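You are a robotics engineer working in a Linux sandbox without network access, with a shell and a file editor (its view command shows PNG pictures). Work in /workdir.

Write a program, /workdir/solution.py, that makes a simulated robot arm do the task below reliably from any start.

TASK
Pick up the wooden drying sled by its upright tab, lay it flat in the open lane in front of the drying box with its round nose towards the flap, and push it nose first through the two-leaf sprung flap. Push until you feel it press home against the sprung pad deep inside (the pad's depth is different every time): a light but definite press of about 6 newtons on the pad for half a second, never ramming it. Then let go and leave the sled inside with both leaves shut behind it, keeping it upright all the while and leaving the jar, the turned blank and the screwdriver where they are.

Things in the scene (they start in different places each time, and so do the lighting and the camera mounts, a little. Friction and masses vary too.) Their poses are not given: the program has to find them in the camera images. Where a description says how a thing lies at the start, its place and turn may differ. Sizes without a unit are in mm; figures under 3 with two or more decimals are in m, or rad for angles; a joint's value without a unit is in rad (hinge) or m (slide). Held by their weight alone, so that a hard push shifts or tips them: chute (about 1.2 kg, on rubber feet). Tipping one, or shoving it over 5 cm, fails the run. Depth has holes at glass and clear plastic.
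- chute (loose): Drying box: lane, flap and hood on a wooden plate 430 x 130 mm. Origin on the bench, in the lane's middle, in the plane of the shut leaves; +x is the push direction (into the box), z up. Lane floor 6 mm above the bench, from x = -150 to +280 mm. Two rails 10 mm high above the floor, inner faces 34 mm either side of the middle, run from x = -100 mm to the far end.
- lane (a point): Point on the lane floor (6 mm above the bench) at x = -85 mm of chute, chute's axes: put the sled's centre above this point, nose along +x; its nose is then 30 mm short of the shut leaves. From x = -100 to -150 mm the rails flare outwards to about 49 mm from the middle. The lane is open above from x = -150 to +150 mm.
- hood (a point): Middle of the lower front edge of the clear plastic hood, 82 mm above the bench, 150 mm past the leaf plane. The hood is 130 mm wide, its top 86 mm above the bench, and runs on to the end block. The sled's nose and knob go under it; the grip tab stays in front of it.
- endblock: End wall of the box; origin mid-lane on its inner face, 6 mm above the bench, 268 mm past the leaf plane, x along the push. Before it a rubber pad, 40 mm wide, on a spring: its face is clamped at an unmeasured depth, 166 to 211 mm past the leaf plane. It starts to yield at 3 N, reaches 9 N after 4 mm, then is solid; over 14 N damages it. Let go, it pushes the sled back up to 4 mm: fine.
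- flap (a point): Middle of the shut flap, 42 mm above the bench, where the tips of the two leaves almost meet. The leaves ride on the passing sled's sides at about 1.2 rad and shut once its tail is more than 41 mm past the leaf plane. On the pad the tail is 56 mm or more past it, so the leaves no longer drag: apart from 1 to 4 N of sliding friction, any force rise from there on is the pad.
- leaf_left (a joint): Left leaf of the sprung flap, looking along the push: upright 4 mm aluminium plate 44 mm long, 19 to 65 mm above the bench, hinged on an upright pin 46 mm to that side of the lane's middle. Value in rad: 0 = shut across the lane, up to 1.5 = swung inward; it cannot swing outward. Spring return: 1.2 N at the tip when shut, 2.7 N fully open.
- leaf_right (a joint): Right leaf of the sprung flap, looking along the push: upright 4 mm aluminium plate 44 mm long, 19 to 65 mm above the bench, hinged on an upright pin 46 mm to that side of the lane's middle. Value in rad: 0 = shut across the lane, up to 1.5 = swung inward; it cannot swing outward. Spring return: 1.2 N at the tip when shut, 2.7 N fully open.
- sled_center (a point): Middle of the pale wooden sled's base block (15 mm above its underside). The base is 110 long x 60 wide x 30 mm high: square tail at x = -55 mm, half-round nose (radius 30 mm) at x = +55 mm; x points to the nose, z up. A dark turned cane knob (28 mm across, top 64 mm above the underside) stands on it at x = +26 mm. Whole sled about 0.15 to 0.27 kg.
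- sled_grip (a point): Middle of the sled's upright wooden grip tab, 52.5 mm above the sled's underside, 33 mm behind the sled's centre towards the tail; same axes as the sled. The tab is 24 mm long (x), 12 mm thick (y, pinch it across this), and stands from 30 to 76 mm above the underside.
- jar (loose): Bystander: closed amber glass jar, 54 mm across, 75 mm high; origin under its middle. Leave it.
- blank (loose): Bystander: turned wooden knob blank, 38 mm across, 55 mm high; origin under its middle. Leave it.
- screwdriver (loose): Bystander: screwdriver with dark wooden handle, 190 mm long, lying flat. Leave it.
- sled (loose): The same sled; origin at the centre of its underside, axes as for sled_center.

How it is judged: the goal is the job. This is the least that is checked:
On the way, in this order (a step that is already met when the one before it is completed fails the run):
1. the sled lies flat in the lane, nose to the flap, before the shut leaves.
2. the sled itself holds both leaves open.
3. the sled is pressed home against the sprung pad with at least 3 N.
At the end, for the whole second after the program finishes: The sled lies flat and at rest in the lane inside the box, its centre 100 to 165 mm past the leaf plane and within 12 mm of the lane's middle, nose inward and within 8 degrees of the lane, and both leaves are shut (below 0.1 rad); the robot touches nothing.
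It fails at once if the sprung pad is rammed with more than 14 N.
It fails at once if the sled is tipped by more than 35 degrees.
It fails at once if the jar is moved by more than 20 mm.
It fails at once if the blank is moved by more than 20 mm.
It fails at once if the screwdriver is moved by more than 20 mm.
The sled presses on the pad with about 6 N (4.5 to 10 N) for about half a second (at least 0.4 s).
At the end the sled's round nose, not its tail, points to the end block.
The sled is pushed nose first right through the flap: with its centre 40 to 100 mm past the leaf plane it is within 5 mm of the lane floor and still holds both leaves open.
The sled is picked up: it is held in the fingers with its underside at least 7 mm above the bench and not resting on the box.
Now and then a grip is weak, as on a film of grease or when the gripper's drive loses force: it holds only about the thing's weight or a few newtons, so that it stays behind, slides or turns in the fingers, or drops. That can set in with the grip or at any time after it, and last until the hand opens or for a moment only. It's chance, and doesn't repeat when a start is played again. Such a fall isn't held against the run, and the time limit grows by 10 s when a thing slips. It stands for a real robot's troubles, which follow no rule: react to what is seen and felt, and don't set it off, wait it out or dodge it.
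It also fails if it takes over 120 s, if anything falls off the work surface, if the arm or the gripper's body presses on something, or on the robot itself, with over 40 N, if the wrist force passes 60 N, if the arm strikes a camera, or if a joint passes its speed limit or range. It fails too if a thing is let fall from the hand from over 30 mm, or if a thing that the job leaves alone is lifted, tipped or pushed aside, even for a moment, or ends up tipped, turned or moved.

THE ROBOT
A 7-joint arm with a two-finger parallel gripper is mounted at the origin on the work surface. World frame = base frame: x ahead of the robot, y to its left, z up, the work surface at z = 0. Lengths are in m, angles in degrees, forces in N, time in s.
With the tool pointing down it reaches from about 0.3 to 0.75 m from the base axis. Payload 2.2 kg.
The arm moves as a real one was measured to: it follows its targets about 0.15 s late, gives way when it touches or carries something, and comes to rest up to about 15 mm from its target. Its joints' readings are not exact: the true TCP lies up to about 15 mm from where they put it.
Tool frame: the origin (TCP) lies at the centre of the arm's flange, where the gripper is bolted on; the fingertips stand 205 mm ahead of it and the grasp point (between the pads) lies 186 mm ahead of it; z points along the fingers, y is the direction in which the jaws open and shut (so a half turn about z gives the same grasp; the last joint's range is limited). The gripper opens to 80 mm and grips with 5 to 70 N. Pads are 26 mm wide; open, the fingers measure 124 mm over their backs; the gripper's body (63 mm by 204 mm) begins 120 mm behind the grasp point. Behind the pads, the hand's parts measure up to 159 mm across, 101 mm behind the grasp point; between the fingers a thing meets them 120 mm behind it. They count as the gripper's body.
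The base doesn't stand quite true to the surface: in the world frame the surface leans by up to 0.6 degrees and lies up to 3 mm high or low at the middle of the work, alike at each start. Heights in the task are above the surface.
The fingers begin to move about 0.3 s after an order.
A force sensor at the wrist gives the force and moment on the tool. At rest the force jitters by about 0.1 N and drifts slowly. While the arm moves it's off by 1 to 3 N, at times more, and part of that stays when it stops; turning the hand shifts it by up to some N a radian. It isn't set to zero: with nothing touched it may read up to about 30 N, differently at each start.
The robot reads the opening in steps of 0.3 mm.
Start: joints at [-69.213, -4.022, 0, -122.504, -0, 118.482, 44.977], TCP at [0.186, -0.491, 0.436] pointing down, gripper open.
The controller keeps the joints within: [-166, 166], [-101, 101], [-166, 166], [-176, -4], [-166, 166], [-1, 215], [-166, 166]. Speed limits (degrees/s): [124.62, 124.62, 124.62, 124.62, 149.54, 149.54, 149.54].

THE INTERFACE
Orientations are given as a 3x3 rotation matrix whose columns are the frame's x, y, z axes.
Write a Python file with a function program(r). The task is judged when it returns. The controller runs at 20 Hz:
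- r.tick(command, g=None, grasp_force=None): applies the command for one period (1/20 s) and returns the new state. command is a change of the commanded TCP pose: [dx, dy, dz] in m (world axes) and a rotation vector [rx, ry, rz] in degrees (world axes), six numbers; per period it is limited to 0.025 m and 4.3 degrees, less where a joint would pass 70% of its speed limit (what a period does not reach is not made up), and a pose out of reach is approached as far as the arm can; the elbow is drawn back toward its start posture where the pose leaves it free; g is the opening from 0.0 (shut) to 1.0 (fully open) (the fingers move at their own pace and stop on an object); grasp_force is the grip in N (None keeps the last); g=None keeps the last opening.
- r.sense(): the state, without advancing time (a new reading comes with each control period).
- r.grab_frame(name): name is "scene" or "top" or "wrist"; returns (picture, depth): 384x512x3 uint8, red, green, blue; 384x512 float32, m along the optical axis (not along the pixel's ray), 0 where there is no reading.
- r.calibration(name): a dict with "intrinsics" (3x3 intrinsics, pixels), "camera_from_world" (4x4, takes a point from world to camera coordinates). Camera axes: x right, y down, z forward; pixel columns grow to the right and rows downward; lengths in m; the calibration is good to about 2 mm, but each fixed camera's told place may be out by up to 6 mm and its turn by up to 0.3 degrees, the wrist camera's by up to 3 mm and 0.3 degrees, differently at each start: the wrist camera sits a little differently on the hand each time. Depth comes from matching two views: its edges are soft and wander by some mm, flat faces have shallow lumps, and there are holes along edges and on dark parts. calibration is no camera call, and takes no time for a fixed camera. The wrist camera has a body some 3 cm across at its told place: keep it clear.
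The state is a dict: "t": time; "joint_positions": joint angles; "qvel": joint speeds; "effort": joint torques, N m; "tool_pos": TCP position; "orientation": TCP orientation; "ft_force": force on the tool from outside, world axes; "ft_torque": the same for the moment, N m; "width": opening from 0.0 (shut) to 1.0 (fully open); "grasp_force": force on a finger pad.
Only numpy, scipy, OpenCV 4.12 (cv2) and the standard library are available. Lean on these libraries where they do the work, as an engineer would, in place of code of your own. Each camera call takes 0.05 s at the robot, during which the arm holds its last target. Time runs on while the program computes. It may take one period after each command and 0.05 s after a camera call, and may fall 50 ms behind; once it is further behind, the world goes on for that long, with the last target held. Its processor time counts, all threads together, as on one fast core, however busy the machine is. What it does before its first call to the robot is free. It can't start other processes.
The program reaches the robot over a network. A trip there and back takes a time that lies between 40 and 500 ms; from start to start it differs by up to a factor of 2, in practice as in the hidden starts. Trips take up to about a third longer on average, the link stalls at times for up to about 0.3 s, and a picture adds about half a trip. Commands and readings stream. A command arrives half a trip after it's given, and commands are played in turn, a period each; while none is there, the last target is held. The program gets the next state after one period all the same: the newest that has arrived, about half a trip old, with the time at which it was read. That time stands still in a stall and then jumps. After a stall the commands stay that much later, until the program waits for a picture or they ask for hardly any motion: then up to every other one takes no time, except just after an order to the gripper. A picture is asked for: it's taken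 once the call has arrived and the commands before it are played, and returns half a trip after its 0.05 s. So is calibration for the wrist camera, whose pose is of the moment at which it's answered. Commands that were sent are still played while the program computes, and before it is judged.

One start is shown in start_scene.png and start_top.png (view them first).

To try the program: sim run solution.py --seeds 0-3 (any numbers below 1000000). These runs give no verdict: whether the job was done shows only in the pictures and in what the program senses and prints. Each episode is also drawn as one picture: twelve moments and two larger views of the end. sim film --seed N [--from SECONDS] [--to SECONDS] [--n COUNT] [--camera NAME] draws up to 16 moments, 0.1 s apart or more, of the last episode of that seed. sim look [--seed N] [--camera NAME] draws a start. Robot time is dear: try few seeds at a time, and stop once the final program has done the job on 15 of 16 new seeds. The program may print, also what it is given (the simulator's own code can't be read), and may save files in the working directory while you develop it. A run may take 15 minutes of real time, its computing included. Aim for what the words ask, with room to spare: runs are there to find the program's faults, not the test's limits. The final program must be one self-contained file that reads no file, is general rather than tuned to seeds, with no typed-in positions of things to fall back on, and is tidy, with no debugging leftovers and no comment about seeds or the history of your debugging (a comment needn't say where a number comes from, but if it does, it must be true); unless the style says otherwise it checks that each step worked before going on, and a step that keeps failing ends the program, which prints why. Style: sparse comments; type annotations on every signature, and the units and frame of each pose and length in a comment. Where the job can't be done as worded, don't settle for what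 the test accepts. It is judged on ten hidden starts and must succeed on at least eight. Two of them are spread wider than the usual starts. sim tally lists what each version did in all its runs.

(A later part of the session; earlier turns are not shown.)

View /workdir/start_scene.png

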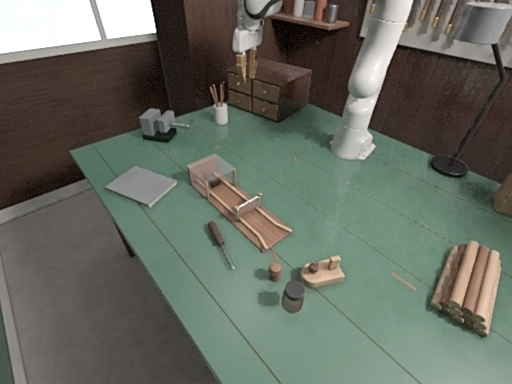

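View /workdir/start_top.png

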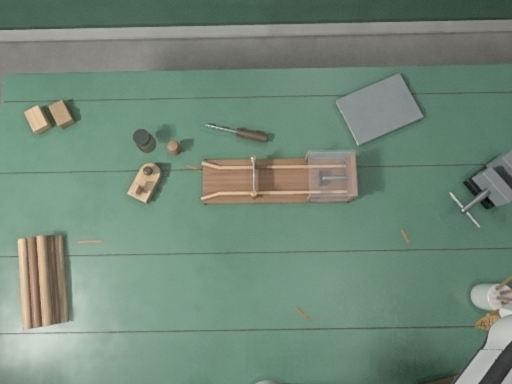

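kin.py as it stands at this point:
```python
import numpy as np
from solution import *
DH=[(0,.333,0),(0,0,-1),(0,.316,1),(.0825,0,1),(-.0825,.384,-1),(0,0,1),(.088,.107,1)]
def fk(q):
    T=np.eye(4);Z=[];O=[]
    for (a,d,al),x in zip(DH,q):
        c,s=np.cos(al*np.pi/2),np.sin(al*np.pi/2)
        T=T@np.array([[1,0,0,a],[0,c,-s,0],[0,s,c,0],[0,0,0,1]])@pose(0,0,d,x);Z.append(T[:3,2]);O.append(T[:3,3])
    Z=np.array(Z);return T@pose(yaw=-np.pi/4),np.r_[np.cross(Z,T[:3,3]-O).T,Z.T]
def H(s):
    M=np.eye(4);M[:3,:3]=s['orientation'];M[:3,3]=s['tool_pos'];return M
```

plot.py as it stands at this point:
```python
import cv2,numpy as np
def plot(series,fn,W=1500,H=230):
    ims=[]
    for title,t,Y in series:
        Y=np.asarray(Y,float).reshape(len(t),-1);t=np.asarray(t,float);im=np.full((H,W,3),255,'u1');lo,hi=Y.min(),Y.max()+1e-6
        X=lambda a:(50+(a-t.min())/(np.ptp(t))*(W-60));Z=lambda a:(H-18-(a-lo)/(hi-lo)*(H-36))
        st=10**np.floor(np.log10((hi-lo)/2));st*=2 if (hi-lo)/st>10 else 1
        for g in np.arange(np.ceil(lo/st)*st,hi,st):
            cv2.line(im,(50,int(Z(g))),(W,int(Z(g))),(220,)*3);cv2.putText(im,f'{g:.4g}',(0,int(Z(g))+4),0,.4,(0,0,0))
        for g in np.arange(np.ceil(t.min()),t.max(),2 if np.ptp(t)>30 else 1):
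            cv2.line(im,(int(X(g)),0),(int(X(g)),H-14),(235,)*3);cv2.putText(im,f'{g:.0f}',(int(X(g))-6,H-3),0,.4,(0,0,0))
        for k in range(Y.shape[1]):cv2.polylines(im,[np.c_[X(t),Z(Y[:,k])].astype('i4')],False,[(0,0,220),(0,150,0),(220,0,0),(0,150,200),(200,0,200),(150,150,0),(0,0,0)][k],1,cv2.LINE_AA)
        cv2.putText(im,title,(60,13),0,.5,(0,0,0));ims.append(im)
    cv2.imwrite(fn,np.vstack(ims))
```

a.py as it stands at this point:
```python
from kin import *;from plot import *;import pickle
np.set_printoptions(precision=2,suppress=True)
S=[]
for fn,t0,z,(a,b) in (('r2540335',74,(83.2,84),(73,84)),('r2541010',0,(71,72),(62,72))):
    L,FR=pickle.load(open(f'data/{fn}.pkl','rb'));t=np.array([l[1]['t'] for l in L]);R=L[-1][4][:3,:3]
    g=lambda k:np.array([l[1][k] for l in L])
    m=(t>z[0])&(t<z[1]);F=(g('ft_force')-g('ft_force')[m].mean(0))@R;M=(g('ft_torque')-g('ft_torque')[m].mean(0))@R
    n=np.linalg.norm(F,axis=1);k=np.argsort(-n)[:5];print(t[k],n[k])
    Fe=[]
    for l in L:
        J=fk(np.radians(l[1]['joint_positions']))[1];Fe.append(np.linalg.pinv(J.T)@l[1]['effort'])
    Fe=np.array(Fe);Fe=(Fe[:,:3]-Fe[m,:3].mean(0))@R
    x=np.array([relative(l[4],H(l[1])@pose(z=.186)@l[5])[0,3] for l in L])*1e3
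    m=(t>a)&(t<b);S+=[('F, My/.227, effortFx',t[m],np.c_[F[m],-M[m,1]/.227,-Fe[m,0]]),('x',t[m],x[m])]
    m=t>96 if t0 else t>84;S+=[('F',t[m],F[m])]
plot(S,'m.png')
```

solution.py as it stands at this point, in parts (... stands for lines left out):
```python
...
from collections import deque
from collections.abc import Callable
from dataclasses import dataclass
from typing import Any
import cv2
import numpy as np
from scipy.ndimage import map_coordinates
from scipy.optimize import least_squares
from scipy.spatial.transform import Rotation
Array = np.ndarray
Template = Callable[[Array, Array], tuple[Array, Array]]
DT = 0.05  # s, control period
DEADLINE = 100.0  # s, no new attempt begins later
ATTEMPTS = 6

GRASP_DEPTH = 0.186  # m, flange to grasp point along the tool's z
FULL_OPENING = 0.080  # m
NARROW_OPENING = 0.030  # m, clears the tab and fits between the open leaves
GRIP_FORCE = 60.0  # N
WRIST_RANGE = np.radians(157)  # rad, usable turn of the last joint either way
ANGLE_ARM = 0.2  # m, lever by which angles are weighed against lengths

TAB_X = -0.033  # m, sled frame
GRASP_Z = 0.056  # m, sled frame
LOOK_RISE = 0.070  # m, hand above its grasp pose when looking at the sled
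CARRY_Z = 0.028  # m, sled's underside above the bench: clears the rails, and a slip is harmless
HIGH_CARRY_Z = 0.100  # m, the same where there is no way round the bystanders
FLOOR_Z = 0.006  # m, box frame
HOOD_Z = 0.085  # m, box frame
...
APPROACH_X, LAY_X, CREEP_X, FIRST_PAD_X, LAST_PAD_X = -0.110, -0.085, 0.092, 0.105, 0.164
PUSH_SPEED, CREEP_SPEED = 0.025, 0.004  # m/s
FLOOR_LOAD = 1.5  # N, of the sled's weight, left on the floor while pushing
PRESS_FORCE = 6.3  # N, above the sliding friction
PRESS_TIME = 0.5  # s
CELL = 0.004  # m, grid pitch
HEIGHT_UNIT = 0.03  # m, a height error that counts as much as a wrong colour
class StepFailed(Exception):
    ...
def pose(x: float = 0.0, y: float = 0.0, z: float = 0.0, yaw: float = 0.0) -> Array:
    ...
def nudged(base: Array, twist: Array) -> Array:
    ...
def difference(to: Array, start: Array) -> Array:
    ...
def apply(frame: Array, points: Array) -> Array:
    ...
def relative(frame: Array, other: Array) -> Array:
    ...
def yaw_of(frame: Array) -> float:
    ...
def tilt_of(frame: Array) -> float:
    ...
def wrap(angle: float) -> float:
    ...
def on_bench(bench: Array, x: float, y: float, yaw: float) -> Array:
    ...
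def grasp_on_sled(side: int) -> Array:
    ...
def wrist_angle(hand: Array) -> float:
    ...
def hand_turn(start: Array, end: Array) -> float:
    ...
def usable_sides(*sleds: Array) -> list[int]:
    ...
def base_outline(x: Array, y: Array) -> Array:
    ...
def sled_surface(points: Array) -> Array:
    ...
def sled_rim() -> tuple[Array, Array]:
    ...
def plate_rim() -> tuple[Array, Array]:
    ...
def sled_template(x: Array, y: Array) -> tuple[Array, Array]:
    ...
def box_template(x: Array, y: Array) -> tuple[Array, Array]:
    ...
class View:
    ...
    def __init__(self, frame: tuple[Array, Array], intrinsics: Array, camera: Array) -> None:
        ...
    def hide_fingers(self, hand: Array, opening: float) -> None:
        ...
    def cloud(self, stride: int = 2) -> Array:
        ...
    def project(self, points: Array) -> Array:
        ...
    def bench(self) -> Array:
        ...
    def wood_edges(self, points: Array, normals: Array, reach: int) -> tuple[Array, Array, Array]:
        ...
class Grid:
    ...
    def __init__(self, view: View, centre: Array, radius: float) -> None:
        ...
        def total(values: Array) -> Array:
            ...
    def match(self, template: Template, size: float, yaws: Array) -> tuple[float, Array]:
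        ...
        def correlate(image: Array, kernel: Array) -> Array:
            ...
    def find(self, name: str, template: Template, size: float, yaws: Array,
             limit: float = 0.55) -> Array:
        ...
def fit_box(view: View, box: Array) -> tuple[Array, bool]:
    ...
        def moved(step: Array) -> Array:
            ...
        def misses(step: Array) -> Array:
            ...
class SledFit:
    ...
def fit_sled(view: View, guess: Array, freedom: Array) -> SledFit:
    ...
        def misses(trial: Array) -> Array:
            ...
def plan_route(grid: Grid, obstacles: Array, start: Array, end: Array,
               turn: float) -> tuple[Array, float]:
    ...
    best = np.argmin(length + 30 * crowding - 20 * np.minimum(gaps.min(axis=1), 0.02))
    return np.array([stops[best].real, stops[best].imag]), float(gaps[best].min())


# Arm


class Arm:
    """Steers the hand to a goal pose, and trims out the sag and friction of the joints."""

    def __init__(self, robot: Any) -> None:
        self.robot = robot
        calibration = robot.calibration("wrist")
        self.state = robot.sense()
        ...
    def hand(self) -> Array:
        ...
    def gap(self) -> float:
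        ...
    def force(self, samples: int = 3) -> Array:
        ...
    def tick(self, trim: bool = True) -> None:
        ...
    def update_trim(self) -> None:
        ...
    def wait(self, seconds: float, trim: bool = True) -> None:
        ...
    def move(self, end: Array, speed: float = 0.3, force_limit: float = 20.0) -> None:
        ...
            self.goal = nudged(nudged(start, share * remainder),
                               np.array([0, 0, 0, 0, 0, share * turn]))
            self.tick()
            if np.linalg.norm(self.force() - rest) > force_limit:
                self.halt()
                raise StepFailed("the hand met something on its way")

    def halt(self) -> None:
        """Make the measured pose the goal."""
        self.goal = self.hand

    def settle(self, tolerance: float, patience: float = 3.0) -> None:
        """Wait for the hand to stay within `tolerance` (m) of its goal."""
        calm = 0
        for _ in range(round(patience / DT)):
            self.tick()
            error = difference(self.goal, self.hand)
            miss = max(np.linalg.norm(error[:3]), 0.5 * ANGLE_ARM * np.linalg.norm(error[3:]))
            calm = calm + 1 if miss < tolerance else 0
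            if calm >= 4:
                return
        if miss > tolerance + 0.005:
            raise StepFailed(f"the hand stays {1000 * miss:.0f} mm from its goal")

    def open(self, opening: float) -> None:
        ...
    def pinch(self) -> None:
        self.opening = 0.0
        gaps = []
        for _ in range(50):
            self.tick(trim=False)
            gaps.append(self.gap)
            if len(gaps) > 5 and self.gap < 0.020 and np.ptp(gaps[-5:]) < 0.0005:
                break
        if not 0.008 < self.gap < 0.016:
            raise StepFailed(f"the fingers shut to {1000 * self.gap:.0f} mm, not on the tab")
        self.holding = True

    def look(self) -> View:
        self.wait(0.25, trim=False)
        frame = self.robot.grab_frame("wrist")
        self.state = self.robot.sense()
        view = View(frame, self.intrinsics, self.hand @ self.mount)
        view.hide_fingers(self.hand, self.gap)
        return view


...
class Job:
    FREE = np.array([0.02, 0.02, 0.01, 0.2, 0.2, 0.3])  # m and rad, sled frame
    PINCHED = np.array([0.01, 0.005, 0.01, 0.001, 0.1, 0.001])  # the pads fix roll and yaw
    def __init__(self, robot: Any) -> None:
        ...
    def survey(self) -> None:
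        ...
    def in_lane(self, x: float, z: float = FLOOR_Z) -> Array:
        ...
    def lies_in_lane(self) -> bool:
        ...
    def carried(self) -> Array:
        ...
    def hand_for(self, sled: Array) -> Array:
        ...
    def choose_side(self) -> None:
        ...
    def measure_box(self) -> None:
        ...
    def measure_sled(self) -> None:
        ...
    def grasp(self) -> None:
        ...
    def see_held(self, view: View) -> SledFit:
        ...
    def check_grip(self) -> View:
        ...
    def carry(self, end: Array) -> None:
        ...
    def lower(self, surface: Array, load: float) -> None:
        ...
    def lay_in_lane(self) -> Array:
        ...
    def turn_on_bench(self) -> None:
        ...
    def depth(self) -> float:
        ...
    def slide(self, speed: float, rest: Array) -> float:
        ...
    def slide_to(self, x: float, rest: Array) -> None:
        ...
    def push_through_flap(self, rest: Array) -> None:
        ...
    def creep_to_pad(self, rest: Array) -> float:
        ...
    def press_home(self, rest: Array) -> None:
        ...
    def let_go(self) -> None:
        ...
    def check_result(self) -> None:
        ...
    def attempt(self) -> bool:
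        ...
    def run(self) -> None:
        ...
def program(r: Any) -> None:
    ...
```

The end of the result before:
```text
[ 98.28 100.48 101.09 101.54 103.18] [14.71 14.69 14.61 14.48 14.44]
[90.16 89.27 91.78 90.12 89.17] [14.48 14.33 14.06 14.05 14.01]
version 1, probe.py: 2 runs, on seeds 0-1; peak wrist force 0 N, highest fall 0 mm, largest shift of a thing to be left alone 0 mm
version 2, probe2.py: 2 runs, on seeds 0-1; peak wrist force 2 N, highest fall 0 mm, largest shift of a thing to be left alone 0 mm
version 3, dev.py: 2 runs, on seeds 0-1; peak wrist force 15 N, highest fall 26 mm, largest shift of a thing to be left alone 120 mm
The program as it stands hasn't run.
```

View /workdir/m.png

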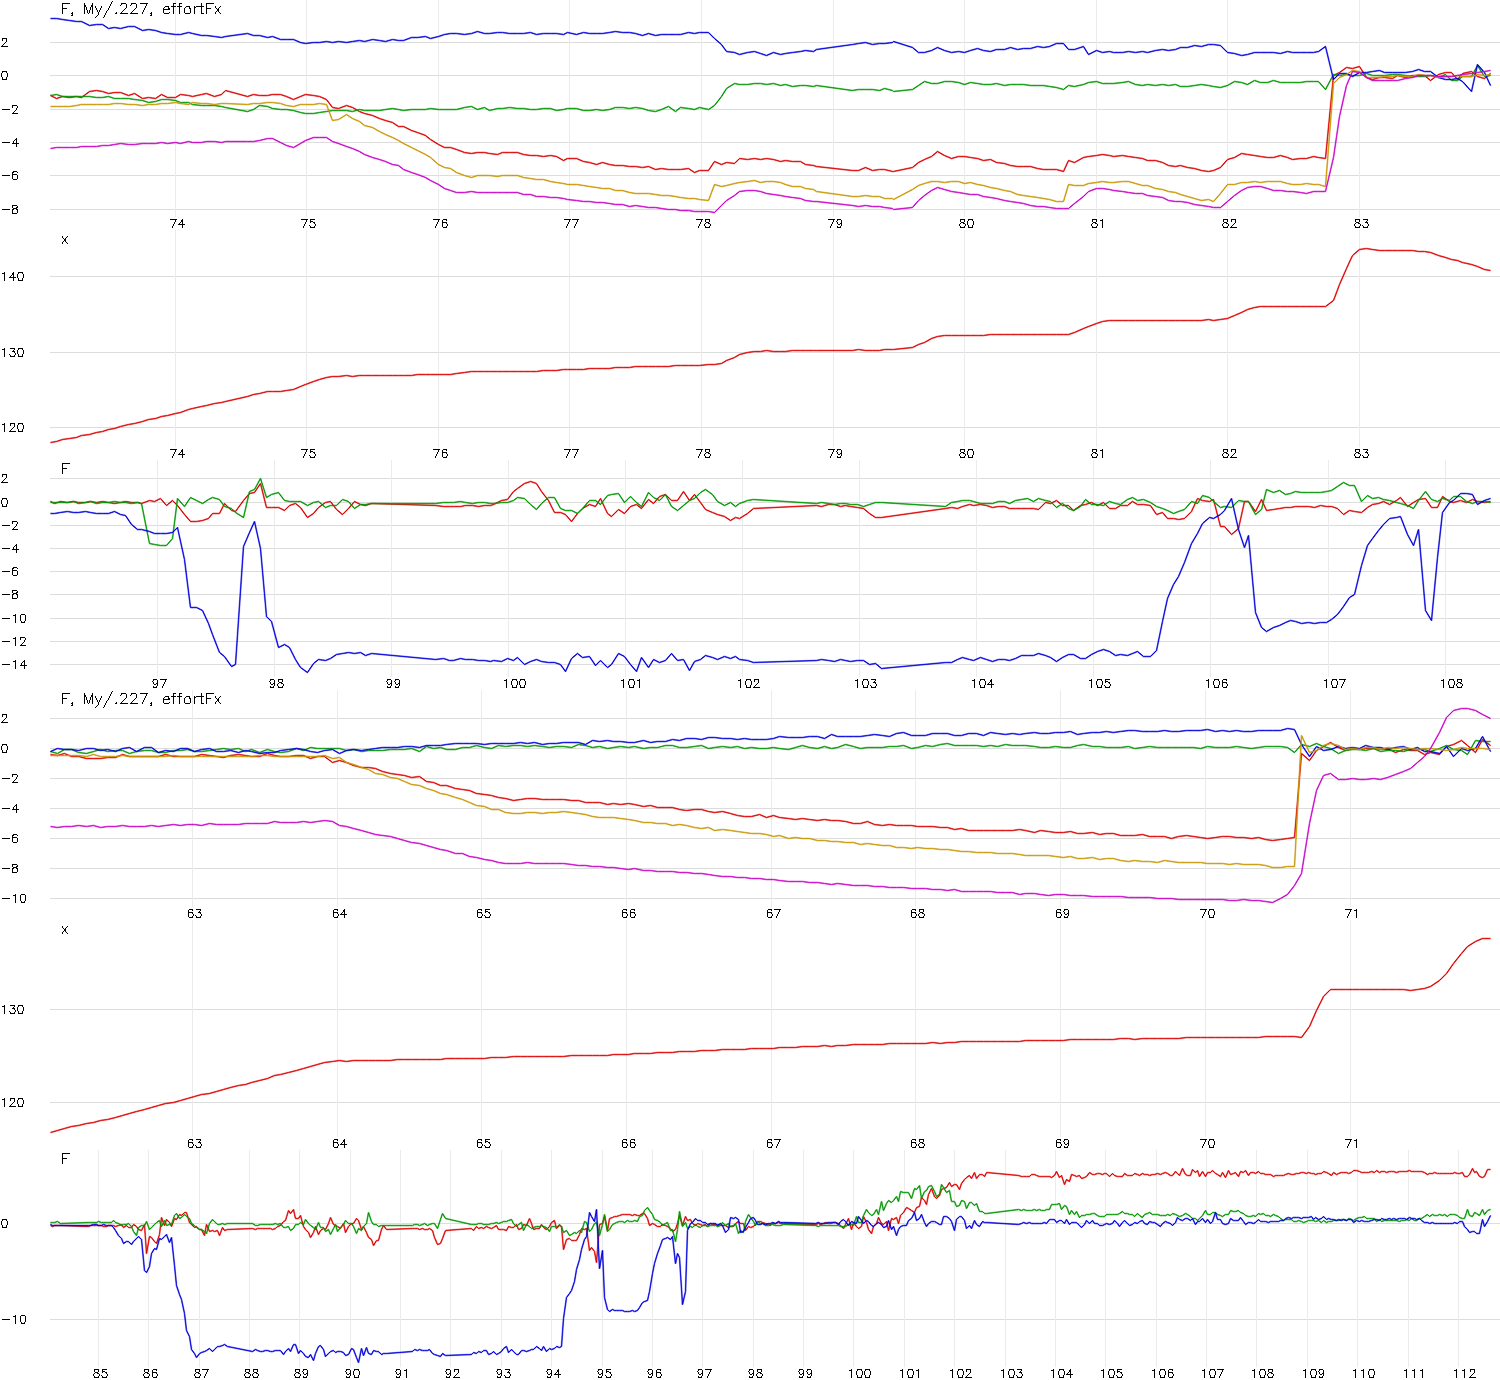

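```bash
cd /workdir; cat > a.py <<'E'
from kin import *;from plot import *;import pickle
np.set_printoptions(precision=2,suppress=True,linewidth=150)
im=np.full((4*300,4*400,3),255,'u1')
for c,(fn,t1) in enumerate((('r2540335',52),('r2541010',44))):
    L,FR=pickle.load(open(f'data/{fn}.pkl','rb'))
    L=[l for l in L if 5<l[1]['t']<t1];q=np.array([l[1]['joint_positions'] for l in L]);t=np.array([l[1]['t'] for l in L]);E=[];V=[]
    for i in range(12,len(L)-3):
        if t[i+2]-t[i-12]>.76:continue
        p=L[i-9];cm=nudged(p[2],p[3])@pose(z=-.186);J=fk(np.radians(q[i]))[1];E.append(np.degrees(np.linalg.pinv(J)@difference(cm,H(L[i][1]))));V.append((q[i+2]-q[i-2])/.2)
    E=np.array(E);V=np.array(V)
    for j in range(7):
        print(fn,j+1,[np.percentile(E[m,j],[15,50,85]) for m in ((V[:,j]>.15)&(V[:,j]<2),(V[:,j]<-.15)&(V[:,j]>-2)) if m.any()])
        ox,oy=j%4*400+200,(j//4+2*c)*300+150;cv2.line(im,(ox-190,oy),(ox+190,oy),(0,0,0));cv2.line(im,(ox,oy-140),(ox,oy+140),(0,0,0));cv2.putText(im,f'j{j+1}',(ox-190,oy-120),0,.7,(0,0,0))
        for k in(-2,-1,1,2):cv2.line(im,(ox-190,oy+45*k),(ox+190,oy+45*k),(220,220,220))
        for e,v in zip(E[:,j],V[:,j]):
            if abs(v)<4.5 and abs(e)<3.2:cv2.circle(im,(int(ox+v*40),int(oy-e*45)),1,(200,0,0),-1)
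cv2.imwrite('m.png',im)
E
python3 a.py
```

View /workdir/m.png

```text
r2540335 1 [array([-0.04,  0.08,  0.12]), array([-0.73, -0.66, -0.39])]
r2540335 2 [array([-0.22,  0.62,  0.71]), array([-1.57, -1.42, -0.6 ])]
r2540335 3 [array([0.24, 0.47, 0.61]), array([-0.21, -0.12,  0.52])]
r2540335 4 [array([-0.07,  0.97,  1.34]), array([-2.1 , -1.31, -0.89])]
r2540335 5 [array([0.15, 0.23, 0.72]), array([-1.37, -1.23, -1.15])]
r2540335 6 [array([1.42, 1.64, 1.88]), array([-1.94, -1.61, -1.49])]
r2540335 7 [array([1.49, 1.62, 1.69]), array([-1.56, -1.28, -1.22])]
r2541010 1 [array([-0.1 , -0.08, -0.06]), array([-0.43, -0.31,  0.33])]
r2541010 2 [array([-0.21,  0.22,  0.57]), array([-1.42, -1.21, -0.75])]
r2541010 3 [array([0.02, 0.19, 0.26]), array([0.05, 0.08, 0.12])]
r2541010 4 [array([-0.1 ,  0.3 ,  0.43]), array([-1.54, -1.  , -0.71])]
r2541010 5 [array([0.71, 0.89, 0.97]), array([-1.6 , -1.24, -0.54])]
r2541010 6 [array([1.21, 1.77, 1.96]), array([-1.69, -1.57, -1.07])]
r2541010 7 [array([0.81, 1.56, 1.86]), array([-1.45, -1.41, -1.25])]
```

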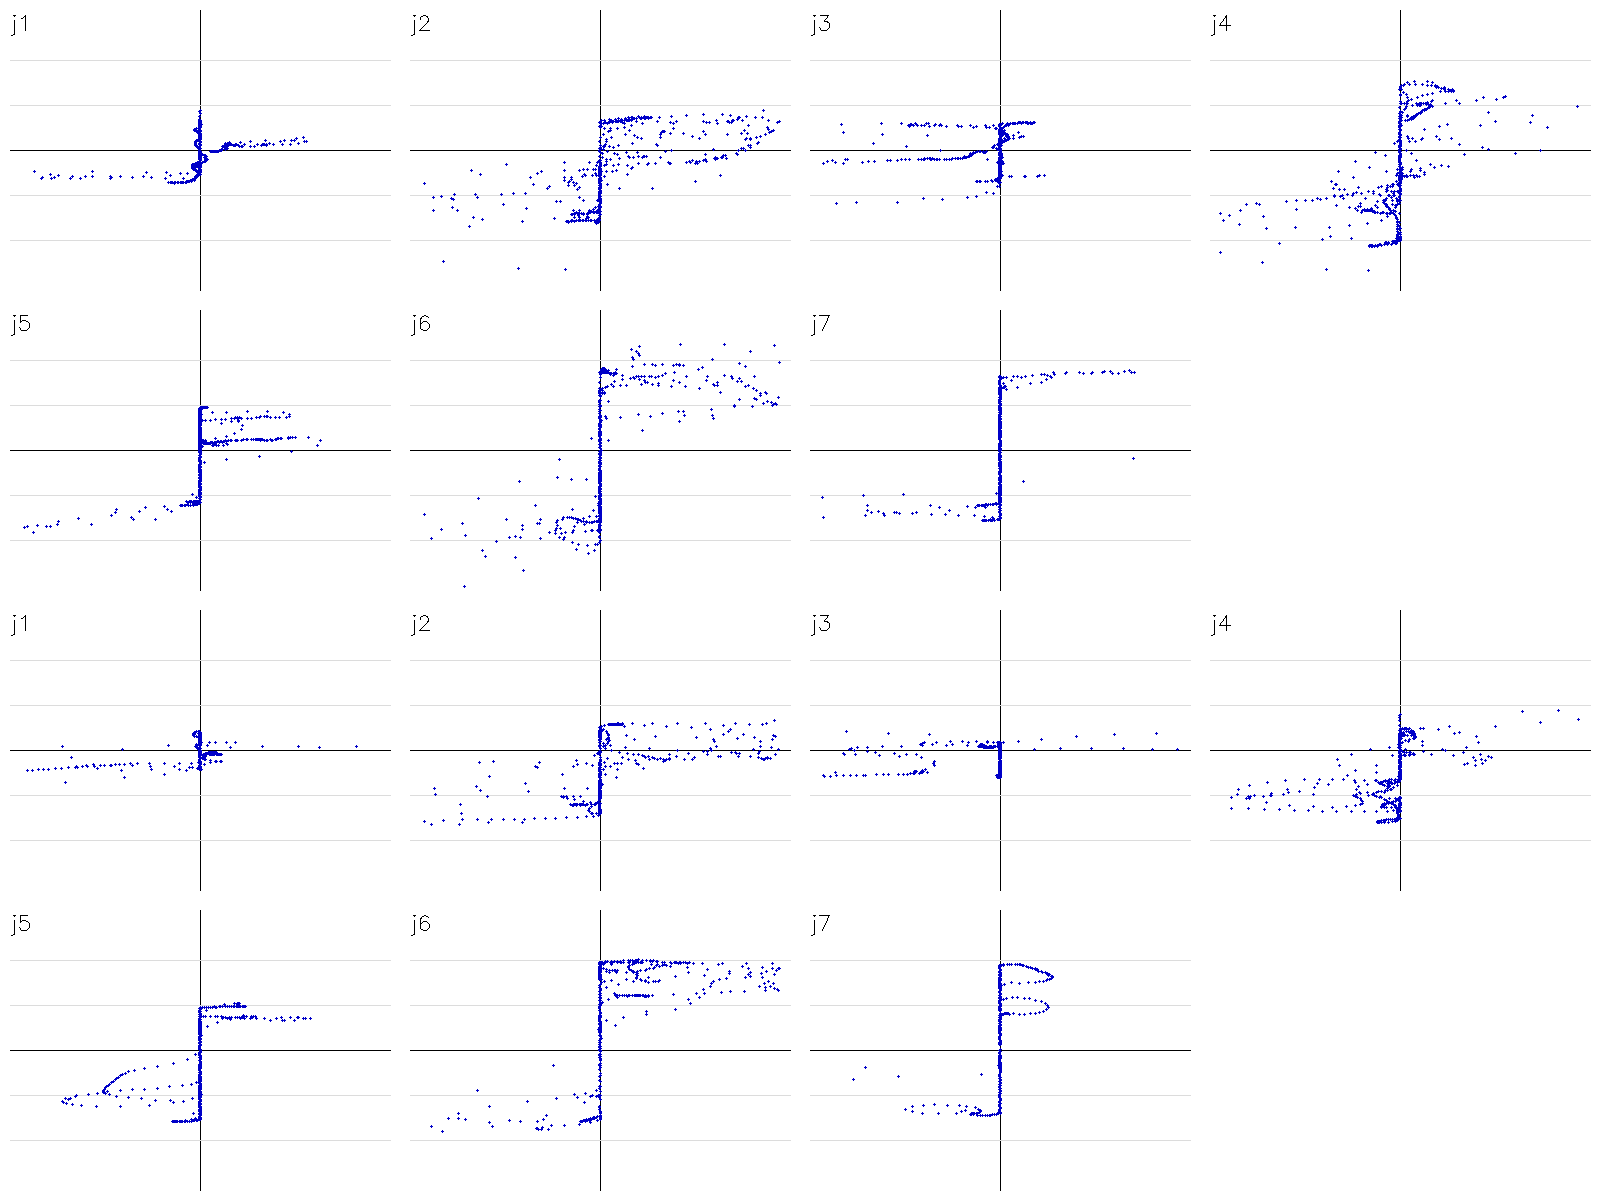

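```bash
cd /workdir; cat > a.py <<'E'
from kin import *;from plot import *;import pickle
np.set_printoptions(precision=2,suppress=True,linewidth=150)
def grav(q):
    T=np.eye(4);Ts=[]
    for (a,d,al),x in zip(DH,q):
        c,s=np.cos(al*np.pi/2),np.sin(al*np.pi/2)
        T=T@np.array([[1,0,0,a],[0,c,-s,0],[0,s,c,0],[0,0,0,1]])@pose(0,0,d,x);Ts.append(T)
    Y=np.zeros((7,7,4));g=np.array([0,0,9.81])
    for i in range(7):
        for k in range(i,7):
            z=Ts[i][:3,2];Y[i,k,0]=np.cross(z,Ts[k][:3,3]-Ts[i][:3,3])@g;Y[i,k,1:]=np.cross(z,Ts[k][:3,:3].T)@g
    return Y.reshape(7,28)
D=[]
for c,(fn,t1) in enumerate((('r2540335',95),('r2541010',84))):
    L,FR=pickle.load(open(f'data/{fn}.pkl','rb'))
    L=[l for l in L if 5<l[1]['t']<t1];q=np.array([l[1]['joint_positions'] for l in L]);t=np.array([l[1]['t'] for l in L])
    for i in range(12,len(L)-3):
        if t[i+2]-t[i-12]>.76:continue
        v=(q[i+2]-q[i-2])/.2
        C=lambda p:nudged(p[2],p[3])@pose(z=-.186)
        if abs(v).max()>2.5 or np.linalg.norm(difference(C(L[i-12]),C(L[i-4]))[:3])>.003:continue
        J=fk(np.radians(q[i]))[1];D.append((c,J,np.linalg.pinv(J)@difference(C(L[i-8]),H(L[i][1])),np.linalg.svd(J)[2][-1],grav(np.radians(q[i])),L[i][1]['effort'],v,L[i][1]['width']>.2))
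c,J,e,n,Y,tau,v,free=map(np.array,zip(*D));print(len(c))
def model(p):
    K=np.diag(p[:7])+np.einsum('nki,k,nkj->nij',J,np.repeat(p[7:9],3),J);return K
def res(p):
    K=model(p);r=tau-np.einsum('nij,nj->ni',K,e)-Y@p[9:];kn=np.einsum('nij,nj->ni',K,n);kn/=np.linalg.norm(kn,axis=1)[:,None]
    return np.r_[(r-kn*(r*kn).sum(1)[:,None]).ravel(),p[9:]*1e-3]
p=least_squares(res,np.r_[40,30,50,25,35,25,10,400,15,np.zeros(28)],loss='soft_l1',f_scale=.1).x
print(p[:9],np.std(res(p)[:-28].reshape(-1,7),0))
f=tau-Y@p[9:]
for cc in(0,1):
  for j in range(7):print(cc,j+1,[np.percentile(f[m,j],[15,50,85]) for m in ((v[:,j]>.15)&free&(c==cc),(v[:,j]<-.15)&free&(c==cc)) if m.any()])
K=model(p)[500];print(np.linalg.inv((J[500]@np.linalg.inv(K)@J[500].T)[:3,:3]))
E
python3 a.py
```

```text
1508
[ 43.67  28.89  72.27  24.54  31.8   25.29  10.69 749.45  14.43] [0.1  0.08 0.06 0.06 0.04 0.03 0.03]
0 1 [array([0.23, 0.28, 0.74]), array([-1.16, -1.15, -0.78])]
0 2 [array([0.31, 0.48, 0.51]), array([-2.32, -2.24, -2.13])]
0 3 [array([0.12, 0.22, 0.23]), array([-2.21, -1.86, -1.82])]
0 4 [array([0.98, 1.01, 1.09]), array([-0.91, -0.81, -0.79])]
0 5 [array([0.78, 0.79, 0.8 ]), array([-0.97, -0.96, -0.94])]
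0 6 [array([0.82, 0.84, 0.93]), array([-1.02, -1.  , -0.89])]
0 7 [array([0.49, 0.5 , 0.51]), array([-0.51, -0.5 , -0.49])]
1 1 [array([0.46, 0.47, 0.48]), array([-0.38, -0.04,  0.1 ])]
1 2 [array([-0.15,  0.33,  0.36]), array([-2.47, -2.1 , -2.04])]
1 3 [array([-1.22, -1.2 , -1.18])]
1 4 [array([1.07, 1.09, 1.14]), array([-0.75, -0.7 , -0.54])]
1 5 [array([1.1 , 1.1 , 1.11]), array([-1.01, -1.01, -0.99])]
1 6 [array([1.01, 1.06, 1.17]), array([-0.83, -0.75, -0.65])]
1 7 [array([0.49, 0.5 , 0.5 ]), array([-0.51, -0.5 , -0.5 ])]
[[1208.44  -76.93 -134.45]
 [ -76.93  856.18   28.39]
 [-134.45   28.39  882.52]]
```

```bash
cd /workdir; python3 - <<'E'
s=open('solution.py').read()
def rep(a,b):
    global s
    assert s.count(a)==1,a
    s=s.replace(a,b)
def between(a,b,new):
    global s
    i=s.index(a);j=s.index(b,i);s=s[:i]+new+s[j:]
rep('''TAB_X =''','''# Each link's a (m), d (m) and alpha (rad), in the modified Denavit-Hartenberg form
LINKS = np.array([(0, 0.333, 0), (0, 0, -1), (0, 0.316, 1), (0.0825, 0, 1), (-0.0825, 0.384, -1),
                  (0, 0, 1), (0.088, 0.107, 1)]) * [1, 1, np.pi / 2]
JOINT_STIFFNESS = np.diag([40.0, 30.0, 50.0, 25.0, 35.0, 25.0, 10.0])  # N m/rad
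FLANGE_STIFFNESS = np.diag([750.0] * 3 + [15.0] * 3)  # N/m and N m/rad
JOINT_FRICTION = np.array([0.6, 1.1, 0.8, 0.8, 0.8, 0.8, 0.42])  # N m, a little under the real
ELBOW_RETURN = 1.7  # s, time constant with which the controller draws joint 3 back to zero

TAB_X =''')
between('class Arm:','    def wait(','''def jacobians(joints: Array) -> tuple[Array, Array]:
    """World-axes Jacobians of the flange and of the grasp point at these joint angles (rad)."""
    frame, frames = np.eye(4), []
    for (a, d, alpha), angle in zip(LINKS, joints):
        c, s = np.cos(alpha), np.sin(alpha)
        link = np.array([[1, 0, 0, a], [0, c, -s, 0], [0, s, c, 0], [0, 0, 0, 1]])
        frame = frame @ link @ pose(z=d, yaw=angle)
        frames.append(frame)
    axes, origins = np.array(frames)[:, :3, 2], np.array(frames)[:, :3, 3]
    flange, hand = (np.c_[np.cross(axes, point - origins), axes].T
                    for point in (origins[-1], origins[-1] + GRASP_DEPTH * axes[-1]))
    return flange, hand


class Arm:
    """Steers the hand to a goal pose.

    The arm is a spring between its command and its joints, which stick. So the command leads
    the goal by the stretch that friction and the wanted load take, plus an integrated trim.
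    """

    def __init__(self, robot: Any) -> None:
        self.robot = robot
        calibration = robot.calibration("wrist")
        self.state = robot.sense()
        self.intrinsics = calibration["intrinsics"]
        # the wrist camera's pose in the hand frame
        self.mount = relative(self.hand, np.linalg.inv(calibration["camera_from_world"]))
        self.goal = self.hand
        self.sent = self.hand @ pose(z=-GRASP_DEPTH)  # the commanded flange pose
        self.trim = np.zeros(6)  # m and rad, world axes
        self.trimmed = np.eye(3)  # projects onto the directions in which position is trimmed
        self.load = np.zeros(3)  # N, world axes, for the hand to exert
        self.drag = np.zeros(7)  # -1 to 1, the share of each joint's friction that is made up
        self.elbow = 0.0  # rad, joint 3 as the controller is reckoned to command it
        self.trail = deque([self.goal], maxlen=15)  # goals that the readings may still lag behind
        self.forces = deque([self.state["ft_force"]], maxlen=8)
        self.opening = FULL_OPENING  # m, ordered
        self.holding = False
        self.weak_periods = 0

    @property
    def hand(self) -> Array:
        flange = np.eye(4)
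        flange[:3, :3], flange[:3, 3] = self.state["orientation"], self.state["tool_pos"]
        return flange @ pose(z=GRASP_DEPTH)

    @property
    def gap(self) -> float:
        """Measured opening, m."""
        return self.state["width"] * FULL_OPENING

    def force(self, samples: int = 3) -> Array:
        """Mean of the latest wrist forces (N, world axes), sensor offset included."""
        return np.mean(list(self.forces)[-samples:], axis=0)

    def tick(self, trim: bool = True) -> None:
        advance = difference(self.goal, self.trail[-1])
        self.trail.append(self.goal)
        correction = self.correction() if trim else np.zeros(6)
        limit = np.repeat([0.02, 0.07], 3)
        self.trim = np.clip(self.trim + correction, -limit, limit)
        lead = self.trim + self.stretch(advance + correction)
        flange = nudged(self.goal, lead) @ pose(z=-GRASP_DEPTH)
        step = difference(flange, self.sent)
        self.sent = flange
        self.state = self.robot.tick([*step[:3], *np.degrees(step[3:])],
                                     self.opening / FULL_OPENING, GRIP_FORCE)
        self.forces.append(self.state["ft_force"])
        weak = self.holding and self.state["grasp_force"] < 0.4 * GRIP_FORCE
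        self.weak_periods = self.weak_periods + 1 if weak else 0
        if self.holding and self.gap < EMPTY_GAP:
            raise StepFailed("the tab slipped out of the fingers")
        if self.weak_periods >= 4:
            raise StepFailed("the grip lost its force")

    def correction(self) -> Array:
        """This period's trim step, from the nearest recent goal so that lag does not count."""
        scale = np.repeat([1, ANGLE_ARM], 3)
        if np.linalg.norm(difference(self.trail[-1], self.trail[0]) * scale) > 0.045:
            return np.zeros(6)
        hand, goals = self.hand, np.array(self.trail)
        turns = Rotation.from_matrix(goals[:, :3, :3] @ hand[:3, :3].T).as_rotvec()
        errors = np.c_[(goals[:, :3, 3] - hand[:3, 3]) @ self.trimmed, turns] * scale
        error = errors[np.linalg.norm(errors, axis=1).argmin()]
        return TRIM_GAIN * DT * error / scale

    def stretch(self, motion: Array) -> Array:
        """The twist by which the command must lead for the hand to make this motion (m, rad)."""
        flange, hand = jacobians(np.radians(self.state["joint_positions"]))
        inverse = np.linalg.pinv(flange)
        swivel = np.eye(7)[2] - inverse @ flange[:, 2]
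        turns = np.linalg.pinv(hand) @ motion
        turns -= swivel / swivel[2] * self.elbow * DT / ELBOW_RETURN
        self.elbow += turns[2]
        self.drag = np.clip(self.drag + np.clip(turns / DRAG_TRAVEL, -0.5, 0.5), -1, 1)
        torque = JOINT_FRICTION * self.drag + hand[:3].T @ self.load
        stiffness = JOINT_STIFFNESS + flange.T @ FLANGE_STIFFNESS @ flange
        return hand @ np.linalg.solve(stiffness, torque)

''')
rep('''
TAB_X =''','''DRAG_TRAVEL = np.radians(0.06)  # rad, wanted turn of a joint that calls up all its friction
TRIM_GAIN = 0.8  # 1/s

TAB_X =''')
rep('GRIP_FORCE = 60.0  # N','EMPTY_GAP = 0.006  # m, fingers closer than this hold nothing\nGRIP_FORCE = 50.0  # N')
between('    def halt(','    def settle(','''    def halt(self) -> None:
        """Stop where the hand is, and take the strain out of the arm."""
        self.goal = self.hand
        self.trail.extend([self.goal] * len(self.trail))
        self.trimmed, self.load, self.drag = np.eye(3), np.zeros(3), np.zeros(7)

''')
rep('if not 0.008 < self.gap','if not EMPTY_GAP < self.gap')
between('    def look(','        frame = self.robot.grab','''    def stand_still(self) -> None:
        places = []
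        for _ in range(50):
            self.tick(trim=False)
            places.append(self.hand[:3, 3])
            if len(places) >= 12 and np.linalg.norm(places[-1] - places[-4]) < 0.0005:
                return

    def look(self) -> View:
        self.wait(0.25, trim=False)
''')
open('solution.py','w').write(s)
E
cat > fake.py <<'E'
import solution as S
from kin import *
from collections import deque
class Fake:
    def __init__(s,delay=6,fs=1.0):
        s.q=np.radians([-69.213,-4.022,0,-122.504,0,118.482,44.977]);s.qc=s.q.copy();s.c=fk(s.q)[0];s.v=np.zeros(7);s.t=0
        s.f=np.array([.7,1.3,1,.92,.95,.92,.5])*fs;s.b=np.array([0,.9,0,-.1,0,0,0]);s.buf=deque([s.st()]*(delay+1),maxlen=delay+1);s.log=[]
    def st(s):
        T=fk(s.q)[0];return dict(t=s.t,joint_positions=np.degrees(s.q),tool_pos=T[:3,3],orientation=T[:3,:3],ft_force=np.zeros(3),width=1,grasp_force=0)
    def sense(s):return s.buf[0]
    def calibration(s,n):return dict(intrinsics=np.eye(3),camera_from_world=np.eye(4))
    def tick(s,c,g,f):
        s.c=nudged(s.c,np.r_[c[:3],np.radians(c[3:])]);J=fk(s.qc)[1];n=np.eye(7)[2]-np.linalg.pinv(J)@J[:,2];s.qc-=n/n[2]*s.qc[2]*.05/1.7
        for _ in range(2):T,J=fk(s.qc);s.qc+=np.linalg.pinv(J)@difference(s.c,T)
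        J=fk(s.q)[1];K=S.JOINT_STIFFNESS+J.T@S.FLANGE_STIFFNESS@J;D=np.diag([4,6,5,5,3,2,1.])+J.T@np.diag([50]*3+[2]*3)@J
        for _ in range(2):
            A=D+K*.025;r=K@(s.qc-s.q)+s.b
            for it in range(12):
                for i in range(7):
                    x=r[i]-A[i]@s.v+A[i,i]*s.v[i];s.v[i]=np.sign(x)*max(abs(x)-s.f[i],0)/A[i,i]
            s.q=s.q+s.v*.025
        s.t+=.05;s.buf.append(s.st());s.log.append(fk(s.q)[0]@pose(z=.186));return s.buf[0]
def trial(delay,fs,pl=False):
    r=Fake(delay,fs);a=Arm(r);G=[];t0=r.tick
    def tk(*x):G.append(a.goal);return t0(*x)
    r.tick=tk;out=[];g=grasp_on_sled(-1)
    def st(tol):
        t=r.t
        try:a.settle(tol)
        except StepFailed:pass
        out.append(r.t-t)
    def mv(p,v,ax):
        i=len(r.log);a.move(p,v);a.wait(.2);out.append(max(np.abs((np.linalg.inv(p)@h)[ax,3]).max() for h in r.log[i:])*1e3)
    sl=pose(.55,.25,0,1.0+2);b=pose(.6,-.04,0,-1.8)
    a.move(sl@pose(z=.076)@g);a.wait(1.5,False);a.move(sl@pose(.004,.008,.05,.05)@g,.05);st(.003);sl=sl@pose(.004,.008,0,.05);mv(sl@g,.04,[0,1]);st(.0015);a.wait(2,False)
    mv(sl@pose(z=.028)@g,.05,[0,1]);a.move(b@pose(-.11,0,.028)@g,.15);a.move(b@pose(-.085,0,.025)@g,.04);a.wait(.8,False);st(.0012);mv(b@pose(-.085,0,.006)@g,.012,[0,1]);a.wait(.8,False);mv(b@pose(.09,0,.006)@g,.025,[1,2]);a.halt();a.wait(1,False);mv(b@pose(.09,0,.08)@g,.1,[0,1])
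    if pl:
        from plot import plot
        E=np.array([difference(h,x) for h,x in zip(r.log[2:],G)]);t=np.arange(len(E))*.05;plot([('p',t,np.clip(E[:,:3]*1e3,-8,8)),('r',t,np.clip(np.degrees(E[:,3:]),-2,2))],'m.png',H=400)
    return np.array(out)
if __name__=='__main__':
    np.set_printoptions(precision=1,suppress=True);print('settle, desc dev, settle, lift dev, settle, lower dev, push dev, rise dev')
    F0=S.JOINT_FRICTION.copy()
    for ff,dt,k in((0,.06,1.2),(1,.06,.8),(1,.03,.8),(1,.15,.8),(1,.15,1.2),(1,.3,1.2)):
        S.JOINT_FRICTION=F0*ff;S.DRAG_TRAVEL=np.radians(dt);S.TRIM_GAIN=k
        print(ff,dt,k,*[trial(d,fs) for d,fs in((6,1),(10,.85),(4,1.15))])
E
OMP_NUM_THREADS=1 python3 fake.py
```

```text
settle, desc dev, settle, lift dev, settle, lower dev, push dev, rise dev
0 0.06 1.2 [1.1 1.4 0.2 7.8 2.9 5.2 4.1 7.9] [1.4 1.3 0.4 8.2 3.  2.4 5.  6.7] [0.4 3.3 0.2 8.1 2.6 5.7 4.  8.7]
1 0.06 0.8 [0.2 1.1 0.2 1.9 0.2 0.7 1.  1.5] [0.4 0.4 0.2 1.  0.2 0.6 0.5 1.5] [0.2 0.6 0.2 2.8 0.2 1.3 1.3 2.3]
1 0.03 0.8 [0.2 1.4 0.2 1.9 0.2 0.7 0.9 1.6] [0.4 1.  0.3 1.  0.2 0.5 0.5 1.4] [0.2 0.8 0.2 2.8 0.2 1.3 1.3 2.4]
1 0.15 0.8 [0.2 0.5 0.2 1.4 0.2 0.7 1.  1.6] [0.4 1.1 0.2 0.9 0.2 0.6 0.8 1.3] [0.2 0.6 0.2 2.7 0.2 1.3 1.3 2.3]
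1 0.15 1.2 [0.2 0.6 0.2 1.8 0.2 0.7 1.1 1.5] [0.4 0.6 0.3 1.3 0.2 0.6 0.7 1.3] [0.2 0.6 0.2 2.6 0.2 1.2 1.7 2.3]
1 0.3 1.2 [0.2 0.3 0.2 1.3 0.2 1.3 1.9 1.8] [1.  1.3 0.3 1.1 0.9 1.2 2.  3.3] [0.2 0.4 0.2 2.6 0.2 1.4 1.9 2.3]
```

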